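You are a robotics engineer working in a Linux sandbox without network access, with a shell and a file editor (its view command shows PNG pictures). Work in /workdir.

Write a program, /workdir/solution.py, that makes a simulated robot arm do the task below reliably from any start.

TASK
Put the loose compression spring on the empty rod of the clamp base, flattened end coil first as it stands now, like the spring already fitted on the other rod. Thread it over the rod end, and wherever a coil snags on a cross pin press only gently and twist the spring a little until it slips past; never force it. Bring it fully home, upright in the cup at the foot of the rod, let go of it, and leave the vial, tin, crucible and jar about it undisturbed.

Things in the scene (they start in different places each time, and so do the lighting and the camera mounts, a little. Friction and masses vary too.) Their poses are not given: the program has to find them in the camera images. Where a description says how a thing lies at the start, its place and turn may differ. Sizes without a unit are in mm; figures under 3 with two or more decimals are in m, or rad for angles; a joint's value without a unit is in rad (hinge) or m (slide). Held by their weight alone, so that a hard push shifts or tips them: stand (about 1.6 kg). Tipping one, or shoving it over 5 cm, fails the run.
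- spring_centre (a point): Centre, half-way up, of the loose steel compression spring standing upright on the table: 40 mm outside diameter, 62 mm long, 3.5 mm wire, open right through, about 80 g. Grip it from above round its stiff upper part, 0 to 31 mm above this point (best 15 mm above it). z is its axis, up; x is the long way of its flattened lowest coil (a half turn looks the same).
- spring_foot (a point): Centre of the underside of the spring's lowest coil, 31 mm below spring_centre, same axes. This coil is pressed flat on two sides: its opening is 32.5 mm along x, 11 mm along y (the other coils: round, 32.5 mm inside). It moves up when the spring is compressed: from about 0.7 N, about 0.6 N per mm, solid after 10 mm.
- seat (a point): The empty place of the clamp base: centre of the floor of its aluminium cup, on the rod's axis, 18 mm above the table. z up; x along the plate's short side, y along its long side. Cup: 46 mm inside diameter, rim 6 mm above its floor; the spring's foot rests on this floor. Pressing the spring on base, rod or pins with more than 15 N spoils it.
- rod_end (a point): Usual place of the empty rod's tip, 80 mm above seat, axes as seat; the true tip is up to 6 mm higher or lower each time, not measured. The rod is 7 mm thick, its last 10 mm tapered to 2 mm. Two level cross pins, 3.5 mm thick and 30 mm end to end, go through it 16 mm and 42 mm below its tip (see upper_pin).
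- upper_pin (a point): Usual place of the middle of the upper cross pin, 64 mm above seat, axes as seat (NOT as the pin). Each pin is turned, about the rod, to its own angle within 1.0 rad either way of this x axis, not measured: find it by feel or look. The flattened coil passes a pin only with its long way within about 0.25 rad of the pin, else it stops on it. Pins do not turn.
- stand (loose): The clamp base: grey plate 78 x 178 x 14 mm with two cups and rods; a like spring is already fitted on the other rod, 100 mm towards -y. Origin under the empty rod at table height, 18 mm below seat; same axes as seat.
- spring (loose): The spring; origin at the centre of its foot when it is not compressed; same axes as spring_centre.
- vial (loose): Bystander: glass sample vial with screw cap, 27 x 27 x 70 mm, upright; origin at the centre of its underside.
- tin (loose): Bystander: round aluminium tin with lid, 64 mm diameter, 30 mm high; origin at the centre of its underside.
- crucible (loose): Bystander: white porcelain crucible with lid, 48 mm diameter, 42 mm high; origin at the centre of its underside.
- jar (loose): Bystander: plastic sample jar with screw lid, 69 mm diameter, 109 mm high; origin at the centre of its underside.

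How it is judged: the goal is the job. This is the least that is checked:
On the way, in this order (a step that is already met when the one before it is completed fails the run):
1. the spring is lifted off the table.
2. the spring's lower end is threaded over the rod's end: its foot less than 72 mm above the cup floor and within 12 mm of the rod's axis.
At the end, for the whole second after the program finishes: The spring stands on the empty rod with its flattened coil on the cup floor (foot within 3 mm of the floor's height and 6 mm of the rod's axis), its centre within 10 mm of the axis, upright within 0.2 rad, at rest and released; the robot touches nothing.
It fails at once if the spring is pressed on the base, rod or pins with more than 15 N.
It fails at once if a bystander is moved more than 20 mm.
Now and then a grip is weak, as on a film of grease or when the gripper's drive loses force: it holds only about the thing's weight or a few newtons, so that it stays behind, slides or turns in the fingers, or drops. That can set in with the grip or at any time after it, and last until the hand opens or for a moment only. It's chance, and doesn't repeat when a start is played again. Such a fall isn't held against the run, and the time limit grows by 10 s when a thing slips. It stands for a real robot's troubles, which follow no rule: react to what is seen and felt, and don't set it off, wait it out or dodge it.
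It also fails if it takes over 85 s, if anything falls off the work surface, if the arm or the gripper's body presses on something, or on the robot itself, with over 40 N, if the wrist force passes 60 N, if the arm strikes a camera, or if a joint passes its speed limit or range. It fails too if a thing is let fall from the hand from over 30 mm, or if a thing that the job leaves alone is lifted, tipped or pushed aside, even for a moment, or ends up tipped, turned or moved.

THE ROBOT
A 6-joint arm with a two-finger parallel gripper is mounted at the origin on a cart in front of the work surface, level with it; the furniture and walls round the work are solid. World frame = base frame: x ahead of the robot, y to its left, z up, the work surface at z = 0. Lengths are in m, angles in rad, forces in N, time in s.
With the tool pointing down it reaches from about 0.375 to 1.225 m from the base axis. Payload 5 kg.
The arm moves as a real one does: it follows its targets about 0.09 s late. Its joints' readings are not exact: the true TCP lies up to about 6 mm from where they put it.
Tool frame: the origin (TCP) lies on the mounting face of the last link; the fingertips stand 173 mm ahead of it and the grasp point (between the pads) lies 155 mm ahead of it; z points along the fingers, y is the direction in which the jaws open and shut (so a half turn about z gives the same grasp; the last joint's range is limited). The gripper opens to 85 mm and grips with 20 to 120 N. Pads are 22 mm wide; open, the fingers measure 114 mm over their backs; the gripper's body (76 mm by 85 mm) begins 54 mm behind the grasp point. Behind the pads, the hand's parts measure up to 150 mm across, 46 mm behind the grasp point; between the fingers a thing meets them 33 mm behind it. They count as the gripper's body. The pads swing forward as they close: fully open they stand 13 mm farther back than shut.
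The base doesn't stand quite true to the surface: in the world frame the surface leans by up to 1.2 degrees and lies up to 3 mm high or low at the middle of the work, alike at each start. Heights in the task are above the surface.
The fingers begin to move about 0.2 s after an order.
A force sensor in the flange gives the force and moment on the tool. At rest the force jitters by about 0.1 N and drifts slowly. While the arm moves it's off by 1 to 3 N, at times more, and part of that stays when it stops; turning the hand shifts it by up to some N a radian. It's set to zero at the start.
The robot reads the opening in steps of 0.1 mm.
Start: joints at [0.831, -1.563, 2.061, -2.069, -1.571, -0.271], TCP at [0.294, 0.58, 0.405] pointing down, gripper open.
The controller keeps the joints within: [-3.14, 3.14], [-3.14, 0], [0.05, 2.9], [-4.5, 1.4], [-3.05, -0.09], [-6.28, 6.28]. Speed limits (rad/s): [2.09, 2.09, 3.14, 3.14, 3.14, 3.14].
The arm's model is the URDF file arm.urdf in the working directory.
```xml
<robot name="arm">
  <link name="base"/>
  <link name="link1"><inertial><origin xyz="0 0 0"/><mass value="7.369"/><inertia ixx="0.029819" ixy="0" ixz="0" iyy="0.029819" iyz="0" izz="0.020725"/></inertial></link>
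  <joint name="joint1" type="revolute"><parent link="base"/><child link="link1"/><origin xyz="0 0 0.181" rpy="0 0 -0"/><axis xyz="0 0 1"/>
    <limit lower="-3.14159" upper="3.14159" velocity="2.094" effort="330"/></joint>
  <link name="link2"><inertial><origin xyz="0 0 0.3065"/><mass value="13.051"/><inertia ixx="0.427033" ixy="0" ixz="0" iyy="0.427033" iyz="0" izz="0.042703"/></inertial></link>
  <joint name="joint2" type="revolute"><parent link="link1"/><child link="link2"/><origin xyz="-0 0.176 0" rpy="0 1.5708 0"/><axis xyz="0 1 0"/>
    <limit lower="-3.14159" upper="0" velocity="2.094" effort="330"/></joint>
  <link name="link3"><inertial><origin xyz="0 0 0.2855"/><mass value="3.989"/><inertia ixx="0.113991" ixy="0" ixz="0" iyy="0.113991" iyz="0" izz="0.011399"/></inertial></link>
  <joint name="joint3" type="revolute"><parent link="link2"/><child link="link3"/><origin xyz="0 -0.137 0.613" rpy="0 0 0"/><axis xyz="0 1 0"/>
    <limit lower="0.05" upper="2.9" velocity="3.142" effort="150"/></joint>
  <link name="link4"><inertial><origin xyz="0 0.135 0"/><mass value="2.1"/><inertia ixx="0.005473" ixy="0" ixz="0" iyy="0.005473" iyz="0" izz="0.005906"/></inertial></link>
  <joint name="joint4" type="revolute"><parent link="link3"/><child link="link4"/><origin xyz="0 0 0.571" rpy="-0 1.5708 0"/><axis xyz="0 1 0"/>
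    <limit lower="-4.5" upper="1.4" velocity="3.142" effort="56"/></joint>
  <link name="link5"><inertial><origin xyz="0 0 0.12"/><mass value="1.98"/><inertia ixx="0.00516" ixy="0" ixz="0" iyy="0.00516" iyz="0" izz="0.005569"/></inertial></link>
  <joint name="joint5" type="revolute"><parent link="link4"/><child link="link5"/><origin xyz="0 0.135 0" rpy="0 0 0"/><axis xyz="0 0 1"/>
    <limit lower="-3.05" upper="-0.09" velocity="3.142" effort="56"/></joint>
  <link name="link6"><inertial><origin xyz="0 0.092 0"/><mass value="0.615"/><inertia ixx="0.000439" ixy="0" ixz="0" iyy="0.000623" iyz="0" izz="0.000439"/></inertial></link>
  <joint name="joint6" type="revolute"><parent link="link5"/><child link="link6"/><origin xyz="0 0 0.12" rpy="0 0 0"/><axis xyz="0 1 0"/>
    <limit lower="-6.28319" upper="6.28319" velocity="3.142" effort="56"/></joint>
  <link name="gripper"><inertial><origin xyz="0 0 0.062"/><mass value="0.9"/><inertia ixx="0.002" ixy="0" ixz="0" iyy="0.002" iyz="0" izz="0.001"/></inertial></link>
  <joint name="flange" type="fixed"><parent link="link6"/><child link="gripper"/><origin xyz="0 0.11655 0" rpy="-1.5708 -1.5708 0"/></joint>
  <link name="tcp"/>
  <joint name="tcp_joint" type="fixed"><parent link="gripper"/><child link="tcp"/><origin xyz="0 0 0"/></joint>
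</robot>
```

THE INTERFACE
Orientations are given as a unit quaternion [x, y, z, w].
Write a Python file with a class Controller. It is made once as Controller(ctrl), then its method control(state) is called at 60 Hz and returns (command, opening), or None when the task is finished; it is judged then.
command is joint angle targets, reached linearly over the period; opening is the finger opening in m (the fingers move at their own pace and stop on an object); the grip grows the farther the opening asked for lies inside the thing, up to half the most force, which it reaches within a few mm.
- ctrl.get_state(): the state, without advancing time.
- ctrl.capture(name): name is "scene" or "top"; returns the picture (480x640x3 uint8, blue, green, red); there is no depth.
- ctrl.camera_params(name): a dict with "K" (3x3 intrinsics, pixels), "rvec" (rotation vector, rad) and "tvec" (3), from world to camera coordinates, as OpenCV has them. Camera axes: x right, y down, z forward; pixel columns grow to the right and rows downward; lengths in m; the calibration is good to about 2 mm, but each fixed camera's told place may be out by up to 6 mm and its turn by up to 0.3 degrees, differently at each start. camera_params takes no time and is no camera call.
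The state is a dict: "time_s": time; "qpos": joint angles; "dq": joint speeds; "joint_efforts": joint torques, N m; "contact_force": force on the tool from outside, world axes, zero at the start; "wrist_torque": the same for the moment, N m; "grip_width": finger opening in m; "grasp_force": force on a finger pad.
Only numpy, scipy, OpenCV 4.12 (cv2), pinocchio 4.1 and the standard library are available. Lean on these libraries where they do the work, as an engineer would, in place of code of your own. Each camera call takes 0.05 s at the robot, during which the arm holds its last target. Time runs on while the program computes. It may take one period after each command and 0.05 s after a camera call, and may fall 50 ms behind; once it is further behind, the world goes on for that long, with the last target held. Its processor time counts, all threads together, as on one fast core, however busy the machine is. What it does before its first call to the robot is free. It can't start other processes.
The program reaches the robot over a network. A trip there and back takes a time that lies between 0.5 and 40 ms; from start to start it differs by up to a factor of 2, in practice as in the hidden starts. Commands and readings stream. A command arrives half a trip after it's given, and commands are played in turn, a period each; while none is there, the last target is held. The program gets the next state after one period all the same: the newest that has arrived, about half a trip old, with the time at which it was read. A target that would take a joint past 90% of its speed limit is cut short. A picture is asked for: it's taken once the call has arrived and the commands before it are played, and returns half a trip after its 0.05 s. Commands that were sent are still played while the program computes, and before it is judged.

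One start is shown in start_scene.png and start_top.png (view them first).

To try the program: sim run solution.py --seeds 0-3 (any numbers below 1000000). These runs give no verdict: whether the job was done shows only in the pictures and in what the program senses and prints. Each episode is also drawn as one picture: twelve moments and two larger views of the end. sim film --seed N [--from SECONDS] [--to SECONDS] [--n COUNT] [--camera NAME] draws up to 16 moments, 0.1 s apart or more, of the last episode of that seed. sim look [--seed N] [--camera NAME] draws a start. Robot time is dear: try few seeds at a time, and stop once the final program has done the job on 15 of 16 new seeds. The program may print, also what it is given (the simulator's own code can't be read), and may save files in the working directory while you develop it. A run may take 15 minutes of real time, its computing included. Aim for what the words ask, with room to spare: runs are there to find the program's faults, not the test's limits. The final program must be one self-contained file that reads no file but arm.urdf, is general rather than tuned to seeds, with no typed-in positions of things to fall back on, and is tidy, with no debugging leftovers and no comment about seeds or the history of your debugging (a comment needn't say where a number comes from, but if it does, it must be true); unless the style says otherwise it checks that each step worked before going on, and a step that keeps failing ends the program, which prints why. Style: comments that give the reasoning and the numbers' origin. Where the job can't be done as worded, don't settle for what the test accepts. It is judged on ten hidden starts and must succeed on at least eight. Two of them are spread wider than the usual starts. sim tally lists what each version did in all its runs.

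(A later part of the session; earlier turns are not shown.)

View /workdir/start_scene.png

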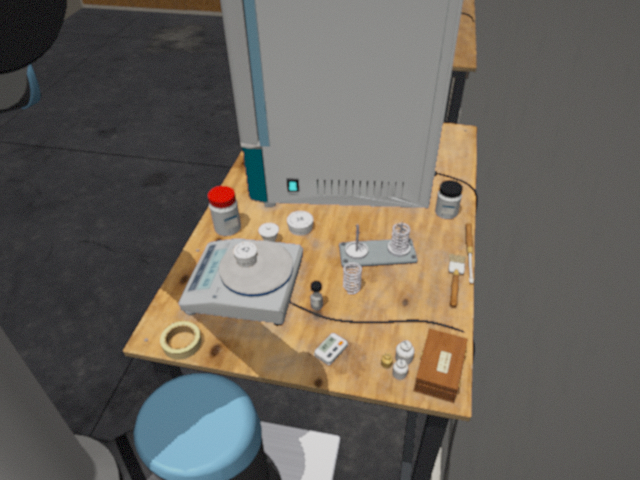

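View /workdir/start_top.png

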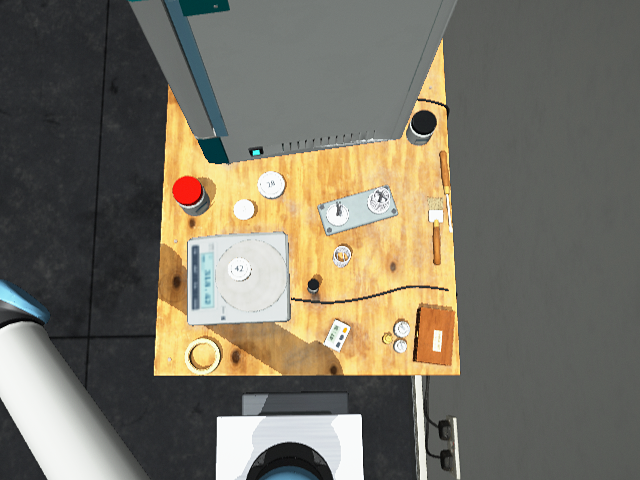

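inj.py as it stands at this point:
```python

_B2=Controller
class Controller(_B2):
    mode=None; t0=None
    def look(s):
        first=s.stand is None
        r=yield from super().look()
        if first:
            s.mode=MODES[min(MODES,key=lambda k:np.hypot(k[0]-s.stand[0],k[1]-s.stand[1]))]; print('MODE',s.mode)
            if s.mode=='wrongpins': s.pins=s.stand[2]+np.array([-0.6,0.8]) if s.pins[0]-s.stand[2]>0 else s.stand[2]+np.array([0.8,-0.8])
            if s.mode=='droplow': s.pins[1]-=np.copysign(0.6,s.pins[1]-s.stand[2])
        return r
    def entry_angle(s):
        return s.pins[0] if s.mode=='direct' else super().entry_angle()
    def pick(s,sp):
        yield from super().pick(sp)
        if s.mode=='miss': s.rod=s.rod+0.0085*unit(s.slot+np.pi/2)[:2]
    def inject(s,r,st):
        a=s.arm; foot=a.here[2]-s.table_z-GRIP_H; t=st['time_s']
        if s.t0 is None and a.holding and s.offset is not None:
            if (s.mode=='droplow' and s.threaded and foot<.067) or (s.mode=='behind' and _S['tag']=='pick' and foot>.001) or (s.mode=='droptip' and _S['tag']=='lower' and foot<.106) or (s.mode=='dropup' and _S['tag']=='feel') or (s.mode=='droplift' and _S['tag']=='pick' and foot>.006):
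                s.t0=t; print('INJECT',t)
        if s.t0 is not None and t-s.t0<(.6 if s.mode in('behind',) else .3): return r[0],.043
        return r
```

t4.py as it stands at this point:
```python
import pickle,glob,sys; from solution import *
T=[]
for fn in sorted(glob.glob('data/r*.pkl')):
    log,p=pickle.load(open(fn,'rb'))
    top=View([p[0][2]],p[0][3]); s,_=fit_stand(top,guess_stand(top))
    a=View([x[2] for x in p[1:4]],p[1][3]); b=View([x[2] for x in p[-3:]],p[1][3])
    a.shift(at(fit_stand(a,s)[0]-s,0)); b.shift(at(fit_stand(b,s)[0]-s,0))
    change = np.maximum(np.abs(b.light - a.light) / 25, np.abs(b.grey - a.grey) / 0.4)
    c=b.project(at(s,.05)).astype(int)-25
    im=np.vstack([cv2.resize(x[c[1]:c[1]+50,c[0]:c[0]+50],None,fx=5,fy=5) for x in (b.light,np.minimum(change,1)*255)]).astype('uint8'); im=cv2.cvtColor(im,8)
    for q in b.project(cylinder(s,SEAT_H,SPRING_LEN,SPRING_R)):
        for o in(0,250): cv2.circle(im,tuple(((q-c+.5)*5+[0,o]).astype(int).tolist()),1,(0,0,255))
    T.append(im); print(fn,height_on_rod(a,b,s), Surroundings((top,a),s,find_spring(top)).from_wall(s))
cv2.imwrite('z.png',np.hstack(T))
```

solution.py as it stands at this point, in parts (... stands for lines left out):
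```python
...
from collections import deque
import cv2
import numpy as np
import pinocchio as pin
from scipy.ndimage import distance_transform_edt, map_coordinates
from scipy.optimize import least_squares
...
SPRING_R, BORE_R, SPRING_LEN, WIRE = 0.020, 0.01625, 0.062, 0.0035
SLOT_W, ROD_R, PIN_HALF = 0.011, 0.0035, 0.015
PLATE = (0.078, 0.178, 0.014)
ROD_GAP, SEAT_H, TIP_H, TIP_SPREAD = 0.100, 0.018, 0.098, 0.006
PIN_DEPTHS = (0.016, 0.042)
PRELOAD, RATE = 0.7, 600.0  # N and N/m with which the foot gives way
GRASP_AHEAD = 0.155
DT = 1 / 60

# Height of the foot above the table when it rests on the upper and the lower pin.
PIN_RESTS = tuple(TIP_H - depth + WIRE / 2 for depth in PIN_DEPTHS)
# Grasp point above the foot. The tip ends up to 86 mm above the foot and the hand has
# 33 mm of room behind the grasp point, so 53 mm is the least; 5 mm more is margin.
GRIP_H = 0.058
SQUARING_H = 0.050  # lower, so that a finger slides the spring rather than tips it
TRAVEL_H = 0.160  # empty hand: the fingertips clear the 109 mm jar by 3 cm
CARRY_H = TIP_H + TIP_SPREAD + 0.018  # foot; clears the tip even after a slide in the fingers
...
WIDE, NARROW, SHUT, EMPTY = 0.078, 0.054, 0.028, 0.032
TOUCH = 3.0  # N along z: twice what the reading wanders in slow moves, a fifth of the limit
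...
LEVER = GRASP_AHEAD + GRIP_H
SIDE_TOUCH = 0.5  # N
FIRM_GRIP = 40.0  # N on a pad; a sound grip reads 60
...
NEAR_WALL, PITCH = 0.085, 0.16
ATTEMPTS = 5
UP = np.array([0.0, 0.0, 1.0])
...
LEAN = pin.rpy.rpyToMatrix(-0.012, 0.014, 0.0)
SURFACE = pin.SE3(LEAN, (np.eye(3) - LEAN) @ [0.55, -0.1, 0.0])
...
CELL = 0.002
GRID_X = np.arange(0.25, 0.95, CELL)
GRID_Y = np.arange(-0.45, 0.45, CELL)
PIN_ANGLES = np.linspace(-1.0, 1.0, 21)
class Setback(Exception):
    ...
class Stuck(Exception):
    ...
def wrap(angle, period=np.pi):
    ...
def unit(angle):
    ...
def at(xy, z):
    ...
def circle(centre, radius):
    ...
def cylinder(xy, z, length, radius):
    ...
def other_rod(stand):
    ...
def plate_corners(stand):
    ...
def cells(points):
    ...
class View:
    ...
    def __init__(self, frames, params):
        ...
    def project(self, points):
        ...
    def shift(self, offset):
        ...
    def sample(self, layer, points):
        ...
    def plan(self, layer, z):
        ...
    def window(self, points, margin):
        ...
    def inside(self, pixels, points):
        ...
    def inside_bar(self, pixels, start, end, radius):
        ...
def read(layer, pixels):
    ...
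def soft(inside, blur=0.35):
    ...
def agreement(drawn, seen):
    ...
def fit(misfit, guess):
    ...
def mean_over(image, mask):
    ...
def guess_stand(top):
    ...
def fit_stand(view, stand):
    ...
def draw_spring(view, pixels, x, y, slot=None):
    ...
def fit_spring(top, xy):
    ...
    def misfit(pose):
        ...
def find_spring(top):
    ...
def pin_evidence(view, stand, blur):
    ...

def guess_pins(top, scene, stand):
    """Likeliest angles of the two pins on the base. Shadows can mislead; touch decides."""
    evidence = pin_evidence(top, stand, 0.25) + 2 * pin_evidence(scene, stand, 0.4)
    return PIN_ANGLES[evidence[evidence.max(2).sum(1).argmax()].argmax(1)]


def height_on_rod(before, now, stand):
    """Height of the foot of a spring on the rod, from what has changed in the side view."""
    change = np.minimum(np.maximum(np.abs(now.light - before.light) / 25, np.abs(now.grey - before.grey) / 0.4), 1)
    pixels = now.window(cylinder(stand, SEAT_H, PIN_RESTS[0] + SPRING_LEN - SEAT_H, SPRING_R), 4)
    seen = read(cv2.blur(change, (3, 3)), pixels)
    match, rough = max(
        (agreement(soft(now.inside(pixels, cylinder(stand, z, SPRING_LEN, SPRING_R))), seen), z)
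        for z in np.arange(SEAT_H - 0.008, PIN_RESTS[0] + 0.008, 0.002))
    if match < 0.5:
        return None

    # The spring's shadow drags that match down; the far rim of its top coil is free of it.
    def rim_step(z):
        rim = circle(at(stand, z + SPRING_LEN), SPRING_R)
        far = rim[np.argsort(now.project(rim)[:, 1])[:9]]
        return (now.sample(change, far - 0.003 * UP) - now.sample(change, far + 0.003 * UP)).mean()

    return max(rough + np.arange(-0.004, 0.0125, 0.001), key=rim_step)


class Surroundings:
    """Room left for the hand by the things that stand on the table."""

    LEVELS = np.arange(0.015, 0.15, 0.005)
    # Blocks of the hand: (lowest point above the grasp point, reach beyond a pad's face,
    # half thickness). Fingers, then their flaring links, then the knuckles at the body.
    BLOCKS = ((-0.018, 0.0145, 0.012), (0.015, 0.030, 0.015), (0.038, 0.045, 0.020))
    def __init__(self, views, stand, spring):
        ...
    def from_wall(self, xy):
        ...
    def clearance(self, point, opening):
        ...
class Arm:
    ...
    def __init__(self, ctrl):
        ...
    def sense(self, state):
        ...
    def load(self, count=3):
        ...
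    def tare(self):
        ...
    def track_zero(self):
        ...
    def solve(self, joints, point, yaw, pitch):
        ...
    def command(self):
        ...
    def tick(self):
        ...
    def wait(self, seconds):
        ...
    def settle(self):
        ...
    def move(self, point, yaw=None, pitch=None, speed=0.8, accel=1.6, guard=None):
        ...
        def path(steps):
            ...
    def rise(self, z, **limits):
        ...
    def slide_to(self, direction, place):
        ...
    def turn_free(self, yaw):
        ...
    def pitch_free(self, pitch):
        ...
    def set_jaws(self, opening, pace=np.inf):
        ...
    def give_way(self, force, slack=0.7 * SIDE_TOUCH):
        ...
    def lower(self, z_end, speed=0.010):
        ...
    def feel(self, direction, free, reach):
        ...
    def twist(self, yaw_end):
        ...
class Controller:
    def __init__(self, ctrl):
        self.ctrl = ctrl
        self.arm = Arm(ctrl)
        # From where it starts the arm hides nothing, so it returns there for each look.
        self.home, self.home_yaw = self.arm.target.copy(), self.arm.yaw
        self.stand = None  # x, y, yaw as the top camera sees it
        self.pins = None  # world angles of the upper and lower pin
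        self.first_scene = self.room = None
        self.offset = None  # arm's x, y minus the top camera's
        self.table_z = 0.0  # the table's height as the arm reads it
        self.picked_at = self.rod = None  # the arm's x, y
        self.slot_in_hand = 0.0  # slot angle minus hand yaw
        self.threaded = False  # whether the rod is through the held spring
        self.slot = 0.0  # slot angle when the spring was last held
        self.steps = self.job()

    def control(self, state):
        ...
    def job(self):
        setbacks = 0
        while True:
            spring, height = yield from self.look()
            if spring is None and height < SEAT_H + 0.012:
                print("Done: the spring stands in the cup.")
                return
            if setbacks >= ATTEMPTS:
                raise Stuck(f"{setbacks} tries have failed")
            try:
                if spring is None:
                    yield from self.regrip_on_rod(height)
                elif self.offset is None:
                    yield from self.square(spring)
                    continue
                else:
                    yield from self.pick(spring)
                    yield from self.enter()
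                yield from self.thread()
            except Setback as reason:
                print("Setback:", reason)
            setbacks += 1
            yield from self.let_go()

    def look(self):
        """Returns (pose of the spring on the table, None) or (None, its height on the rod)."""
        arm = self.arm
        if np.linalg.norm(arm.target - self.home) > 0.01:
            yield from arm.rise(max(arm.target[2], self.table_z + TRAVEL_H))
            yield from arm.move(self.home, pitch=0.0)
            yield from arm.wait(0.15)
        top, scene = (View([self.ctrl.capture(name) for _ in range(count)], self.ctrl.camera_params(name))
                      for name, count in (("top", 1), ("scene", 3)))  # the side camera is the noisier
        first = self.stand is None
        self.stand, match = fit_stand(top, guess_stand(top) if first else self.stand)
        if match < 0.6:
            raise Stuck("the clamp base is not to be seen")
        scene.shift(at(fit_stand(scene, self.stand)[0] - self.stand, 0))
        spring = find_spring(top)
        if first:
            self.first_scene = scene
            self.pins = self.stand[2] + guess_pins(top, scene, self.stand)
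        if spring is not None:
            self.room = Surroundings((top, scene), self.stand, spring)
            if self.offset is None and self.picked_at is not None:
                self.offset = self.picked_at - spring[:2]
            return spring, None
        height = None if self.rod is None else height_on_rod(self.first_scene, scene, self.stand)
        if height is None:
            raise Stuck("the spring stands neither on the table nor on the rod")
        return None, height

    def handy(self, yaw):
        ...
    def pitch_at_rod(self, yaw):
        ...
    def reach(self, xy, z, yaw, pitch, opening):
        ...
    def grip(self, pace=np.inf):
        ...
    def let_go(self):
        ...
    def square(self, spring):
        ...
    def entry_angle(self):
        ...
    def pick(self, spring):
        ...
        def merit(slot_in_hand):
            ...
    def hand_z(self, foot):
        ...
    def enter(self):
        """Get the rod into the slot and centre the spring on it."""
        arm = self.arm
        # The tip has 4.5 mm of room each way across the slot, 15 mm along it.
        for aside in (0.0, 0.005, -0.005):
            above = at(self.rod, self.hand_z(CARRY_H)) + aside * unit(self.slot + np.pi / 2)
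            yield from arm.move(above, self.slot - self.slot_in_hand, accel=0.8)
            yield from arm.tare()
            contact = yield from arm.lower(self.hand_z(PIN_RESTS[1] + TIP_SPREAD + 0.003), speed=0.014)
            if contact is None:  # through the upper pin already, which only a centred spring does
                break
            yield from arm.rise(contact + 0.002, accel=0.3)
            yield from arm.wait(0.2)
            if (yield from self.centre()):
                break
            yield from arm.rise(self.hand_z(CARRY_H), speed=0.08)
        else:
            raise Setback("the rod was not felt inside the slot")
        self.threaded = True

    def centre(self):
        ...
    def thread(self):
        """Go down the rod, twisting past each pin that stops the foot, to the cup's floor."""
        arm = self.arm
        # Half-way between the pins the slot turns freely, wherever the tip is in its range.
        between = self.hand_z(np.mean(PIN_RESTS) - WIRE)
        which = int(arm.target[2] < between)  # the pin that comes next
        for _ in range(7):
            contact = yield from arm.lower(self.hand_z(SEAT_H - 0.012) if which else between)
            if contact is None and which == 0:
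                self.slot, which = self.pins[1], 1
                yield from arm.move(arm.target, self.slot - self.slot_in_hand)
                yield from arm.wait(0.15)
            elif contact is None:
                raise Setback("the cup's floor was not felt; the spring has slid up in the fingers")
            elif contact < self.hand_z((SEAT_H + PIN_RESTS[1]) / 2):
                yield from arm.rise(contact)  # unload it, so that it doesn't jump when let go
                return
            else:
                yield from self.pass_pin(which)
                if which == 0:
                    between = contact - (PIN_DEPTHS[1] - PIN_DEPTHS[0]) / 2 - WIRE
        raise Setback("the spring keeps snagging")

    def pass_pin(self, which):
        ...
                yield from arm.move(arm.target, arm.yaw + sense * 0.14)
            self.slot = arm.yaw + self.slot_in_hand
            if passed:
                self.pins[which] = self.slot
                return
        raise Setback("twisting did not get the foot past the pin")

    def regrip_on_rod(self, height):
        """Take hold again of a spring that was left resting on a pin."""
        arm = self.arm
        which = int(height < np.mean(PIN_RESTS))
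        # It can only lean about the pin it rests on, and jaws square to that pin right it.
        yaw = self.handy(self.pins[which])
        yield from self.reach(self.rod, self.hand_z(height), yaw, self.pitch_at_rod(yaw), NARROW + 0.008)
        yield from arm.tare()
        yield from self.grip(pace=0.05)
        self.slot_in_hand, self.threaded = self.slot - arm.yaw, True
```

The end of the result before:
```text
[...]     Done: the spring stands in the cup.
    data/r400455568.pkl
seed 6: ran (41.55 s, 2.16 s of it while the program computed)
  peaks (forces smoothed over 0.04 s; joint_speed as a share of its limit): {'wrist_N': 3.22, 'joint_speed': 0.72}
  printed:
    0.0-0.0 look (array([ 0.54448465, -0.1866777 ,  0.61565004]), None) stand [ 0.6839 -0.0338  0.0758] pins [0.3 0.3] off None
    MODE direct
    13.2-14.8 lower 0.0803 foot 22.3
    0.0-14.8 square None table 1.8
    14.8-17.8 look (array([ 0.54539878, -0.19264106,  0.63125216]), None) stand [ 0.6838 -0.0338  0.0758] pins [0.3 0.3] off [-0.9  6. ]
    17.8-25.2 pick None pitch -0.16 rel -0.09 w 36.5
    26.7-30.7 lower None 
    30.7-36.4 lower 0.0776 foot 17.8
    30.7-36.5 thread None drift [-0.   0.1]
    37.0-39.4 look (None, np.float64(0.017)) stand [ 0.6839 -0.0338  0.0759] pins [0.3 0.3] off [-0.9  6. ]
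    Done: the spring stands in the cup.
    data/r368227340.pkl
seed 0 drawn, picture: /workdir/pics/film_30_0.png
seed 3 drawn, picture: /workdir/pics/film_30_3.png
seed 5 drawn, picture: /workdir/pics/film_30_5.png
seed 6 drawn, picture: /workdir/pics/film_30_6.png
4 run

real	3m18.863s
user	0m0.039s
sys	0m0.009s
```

```bash
cd /workdir; python3 - <<'E'
s=open('solution.py').read()
def rep(a,b):
    global s
    assert s.count(a)==1,a
    s=s.replace(a,b)
a=s.index("def height_on_rod"); b=s.index("class Surroundings")
s=s[:a]+'''def rest_on_rod(before, now, stand):
    """What a spring on the rod rests on (UPPER_PIN, LOWER_PIN or CUP), or None if there is none.

    It is found from what has changed in the side view. Its shadow makes it seem up to 1 cm
    too low, which is good enough: the three rests are 26 mm and more apart.
    """
    change = np.maximum(np.abs(now.light - before.light) / 25, np.abs(now.grey - before.grey) / 0.4)
    pixels = now.window(cylinder(stand, SEAT_H, PIN_RESTS[0] + SPRING_LEN - SEAT_H, SPRING_R), 4)
    seen = read(cv2.blur(np.minimum(change, 1), (3, 3)), pixels)
    match, height = max(
        (agreement(soft(now.inside(pixels, cylinder(stand, z, SPRING_LEN, SPRING_R))), seen), z)
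        for z in np.arange(SEAT_H - 0.008, PIN_RESTS[0] + 0.008, 0.002))
    return int(np.abs(np.r_[PIN_RESTS, SEAT_H] - height - 0.004).argmin()) if match > 0.4 else None


'''+s[b:]
rep('''# Height of the foot above''','''UPPER_PIN, LOWER_PIN, CUP = range(3)
# Height of the foot above''')
rep('''            spring, height = yield from self.look()
            if spring is None and height < SEAT_H + 0.012:''','''            spring, rest = yield from self.look()
            if rest == CUP:''')
rep("self.regrip_on_rod(height)","self.regrip_on_rod(rest)")
rep("(None, its height on the rod)","(None, what it rests on at the rod)")
rep('''        height = None if self.rod is None else height_on_rod(self.first_scene, scene, self.stand)
        if height is None:''','''        rest = None if self.rod is None else rest_on_rod(self.first_scene, scene, self.stand)
        if rest is None:''')
rep("return None, height","return None, rest")
rep('''    def regrip_on_rod(self, height):''','''    def regrip_on_rod(self, which):''')
rep('''        which = int(height < np.mean(PIN_RESTS))
''','''        height = PIN_RESTS[which] + self.tip_error
''')
rep('''        self.picked_at = self.rod''','''        self.tip_error = 0.0  # how much higher than usual the rod's tip and pins were felt
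        self.picked_at = self.rod''')
rep('''            if (yield from self.centre()):
''','''            if (yield from self.centre()):
                self.tip_error = np.clip(contact - self.hand_z(PIN_RESTS[0]), -TIP_SPREAD, TIP_SPREAD)
''')
rep("which = int(arm.target[2] < between)  #","which = LOWER_PIN if arm.target[2] < between else UPPER_PIN  #")
rep("SEAT_H - 0.012) if which else between","SEAT_H - 0.012) if which == LOWER_PIN else between")
rep("contact is None and which == 0","contact is None and which == UPPER_PIN")
rep("self.slot, which = self.pins[1], 1","self.slot, which = self.pins[LOWER_PIN], LOWER_PIN")
rep("                if which == 0:","                if which == UPPER_PIN:")
open('solution.py','w').write(s)
i=open('inj.py').read().replace("s.threaded and foot<.067","_S['tag']=='lower' and foot<.068")
open('inj.py','w').write(i)
E
sed -i 's/height_on_rod/rest_on_rod/' t4.py; sed 's/    return int(np.abs(np.r_\[PIN_RESTS/    print(match,height); return int(np.abs(np.r_[PIN_RESTS/' solution.py > s_tmp.py; sed 's/from solution/from s_tmp/' t4.py > t5.py; python3 t5.py | grep -v pkl
(cat solution.py wrap.py; echo "MODES={(.573,-.161):'droplow',(.614,-.098):'behind',(.630,-.146):'dropup',(.684,-.034):'droptip'}"; cat inj.py) > dbg.py; time sim run dbg.py --seeds 0,3,5,6
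```

```text
0.8192188445840706 0.011999999999999999
0.8853705805011416 0.009999999999999998
0.900926841603721 0.013999999999999999
0.92104729684648 0.016
0.8679069395482182 0.016
0.7756789865472117 0.013999999999999999
0.9407221947842894 0.013999999999999999
0.8946516200859858 0.013999999999999999
0.8938236848668015 0.011999999999999999
0.9683251342529747 0.013999999999999999
0.9326215916288183 0.013999999999999999
0.8269831114000515 0.013999999999999999
0.8943209567042879 0.011999999999999999
0.8138191387315242 0.016
0.9049256463318728 0.013999999999999999
seed 0: ran (51.58 s, 1.43 s of it while the program computed)
  peaks (forces smoothed over 0.04 s; joint_speed as a share of its limit): {'wrist_N': 3.35, 'joint_speed': 0.72}
  printed:
    0.0-0.0 look (array([ 0.5601185 , -0.06942314,  0.33874273]), None) stand [ 0.5732 -0.161  -0.0941] pins [0.8 0.3] off None
    MODE droplow
    12.3-14.0 lower 0.0796 foot 21.6
    0.0-14.0 square None table 1.1
    14.0-16.5 look (array([ 0.56337638, -0.0738353 ,  0.29237223]), None) stand [ 0.5732 -0.161  -0.0941] pins [ 0.8 -0.3] off [-3.3  4.4]
    16.5-23.8 pick None pitch 0.00 rel -1.57 w 36.5
    24.9-28.1 lower 0.147 foot 87.9
    29.6-30.7 feel 0.2453 span 3.9
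    28.7-33.9 centre True shift [1.1 0. ]
    33.9-34.9 lower 0.1481 foot 89.0
    34.9-35.6 twist True slot 0.60
    35.8-37.0 lower None 
    INJECT 38.55
    38.8 WEAK 21.5
    39.7 WEAK 32.4
    38.0-39.8 lower 0.122 foot 62.9
    39.8-40.0 twist True slot -0.23
    40.1-41.0 lower 0.1169 foot 57.8
    41.0-41.5 twist True slot 0.13
    41.6-46.4 lower 0.0745 foot 15.5
    33.9-46.5 thread None drift [-0.   0.1]
    47.0-49.8 look (None, 2) stand [ 0.5732 -0.161  -0.0939] pins [0.74 0.27] off [-3.3  4.4]
    Done: the spring stands in the cup.
    data/r732102100.pkl
seed 3: ran (57.45 s, 2.01 s of it while the program computed)
  peaks (forces smoothed over 0.04 s; joint_speed as a share of its limit): {'wrist_N': 3.1, 'joint_speed': 0.74}
  printed:
    0.0-0.0 look (array([ 0.49536502, -0.21525888,  1.61679048]), None) stand [ 0.614  -0.0982  0.1654] pins [-0.1 -0.1] off None
    MODE behind
    11.5-13.2 lower 0.08 foot 22.0
    0.0-13.2 square None table 1.5
    13.2-16.2 look (array([ 0.49459165, -0.22360701,  1.59077391]), None) stand [ 0.614  -0.0982  0.1653] pins [-0.1 -0.1] off [0.8 8.3]
    INJECT 21.2917
    Setback: the grip is weak (5 N)
    21.5 WEAK 5.1
    21.9-22.7 lower 0.0647 foot 5.3
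    23.1-26.3 look (array([ 0.494587  , -0.22367081,  1.58966428]), None) stand [ 0.614  -0.0982  0.1653] pins [-0.1 -0.1] off [0.8 8.3]
    26.3-32.7 pick None pitch 0.00 rel -0.79 w 36.5
    34.2-38.1 lower 0.1372 foot 77.8
    39.6-40.8 feel 0.43 span 4.2
    41.1-43.1 feel -0.437 span -7.1
    38.7-43.8 centre True shift [-0.5  0.1]
    43.8-44.7 lower 0.1382 foot 78.7
    44.7-45.5 twist True slot 0.08
    45.7-47.0 lower None 
    47.1-52.4 lower 0.0772 foot 17.7
    43.8-52.5 thread None drift [-0.2  0.1]
    53.0-55.5 look (None, 2) stand [ 0.614  -0.0982  0.1654] pins [-0.06 -0.1 ] off [0.8 8.3]
    Done: the spring stands in the cup.
    data/r756799129.pkl
seed 5: ran (34.26 s, 1.5 s of it while the program computed)
  peaks (forces smoothed over 0.04 s; joint_speed as a share of its limit): {'wrist_N': 3.17, 'joint_speed': 0.73}
  printed:
    0.0-0.0 look (array([ 0.50717884, -0.25060699,  0.58869436]), None) stand [ 0.6304 -0.1457  0.0297] pins [-0.2 -0.2] off None
    MODE dropup
    11.1-12.8 lower 0.0805 foot 22.5
    0.0-12.8 square None table 2.0
    12.8-16.0 look (array([ 0.50388097, -0.25429974,  0.58978735]), None) stand [ 0.6304 -0.1457  0.0299] pins [-0.2 -0.2] off [3.3 3.7]
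    16.0-22.8 pick None pitch 0.00 rel -1.57 w 36.5
    24.2-28.2 lower 0.1375 foot 77.5
    INJECT 28.7417
    29.0 WEAK 21.7
    Setback: the spring slipped out of the fingers
    29.9-32.3 look (None, 2) stand [ 0.6306 -0.1457  0.0284] pins [-0.2 -0.2] off [3.3 3.7]
    Done: the spring stands in the cup.
    data/r695203962.pkl
seed 6: ran (32.82 s, 1.74 s of it while the program computed)
  peaks (forces smoothed over 0.04 s; joint_speed as a share of its limit): {'wrist_N': 3.12, 'joint_speed': 0.72}
  printed:
    0.0-0.0 look (array([ 0.54448465, -0.1866777 ,  0.61565004]), None) stand [ 0.6839 -0.0338  0.0758] pins [0.3 0.3] off None
    MODE droptip
    12.8-14.5 lower 0.0801 foot 22.1
    0.0-14.5 square None table 1.6
    14.5-17.4 look (array([ 0.54540976, -0.19265446,  0.63686857]), None) stand [ 0.6839 -0.0338  0.0758] pins [0.3 0.3] off [-0.9  6. ]
    17.4-24.9 pick None pitch -0.16 rel -0.09 w 36.6
    INJECT 27.7
    27.9 WEAK 3.3
    Setback: the spring slipped out of the fingers
    28.8-30.8 look (None, 2) stand [ 0.6838 -0.0339  0.0764] pins [0.3 0.3] off [-0.9  6. ]
    Done: the spring stands in the cup.
    data/r693808530.pkl
seed 0 drawn, picture: /workdir/pics/film_34_0.png
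seed 3 drawn, picture: /workdir/pics/film_34_3.png
seed 5 drawn, picture: /workdir/pics/film_34_5.png
seed 6 drawn, picture: /workdir/pics/film_34_6.png
4 run

real	4m11.240s
user	0m0.045s
sys	0m0.005s
```

View /workdir/pics/film_34_5.png

```bash
cd /workdir; cat > endv.py <<'E'
import pickle,sys; from solution import *
T=[]
for fn in sys.argv[1:]:
    log,p=pickle.load(open(fn,'rb'))
    top=View([p[-4][2]],p[0][3]); s,_=fit_stand(top,guess_stand(View([p[0][2]],p[0][3]))); R=[]
    for im,v in ((p[-4][2],top),(np.mean([x[2] for x in p[-3:]],0).astype('uint8'),View([p[-1][2]],p[1][3]))):
        c=v.project(at((s[:2]+other_rod(s))/2,.05)).astype(int)-[45,30]
        R.append(cv2.resize(im[c[1]:c[1]+60,c[0]:c[0]+90],None,fx=5,fy=5,interpolation=cv2.INTER_CUBIC))
    T.append(np.vstack(R))
cv2.imwrite('z.png',np.hstack(T))
E
python3 endv.py data/r732102100.pkl data/r756799129.pkl data/r695203962.pkl data/r693808530.pkl;  python3 plot.py data/r732102100.pkl 36 47 z2.png
```

View /workdir/z.png

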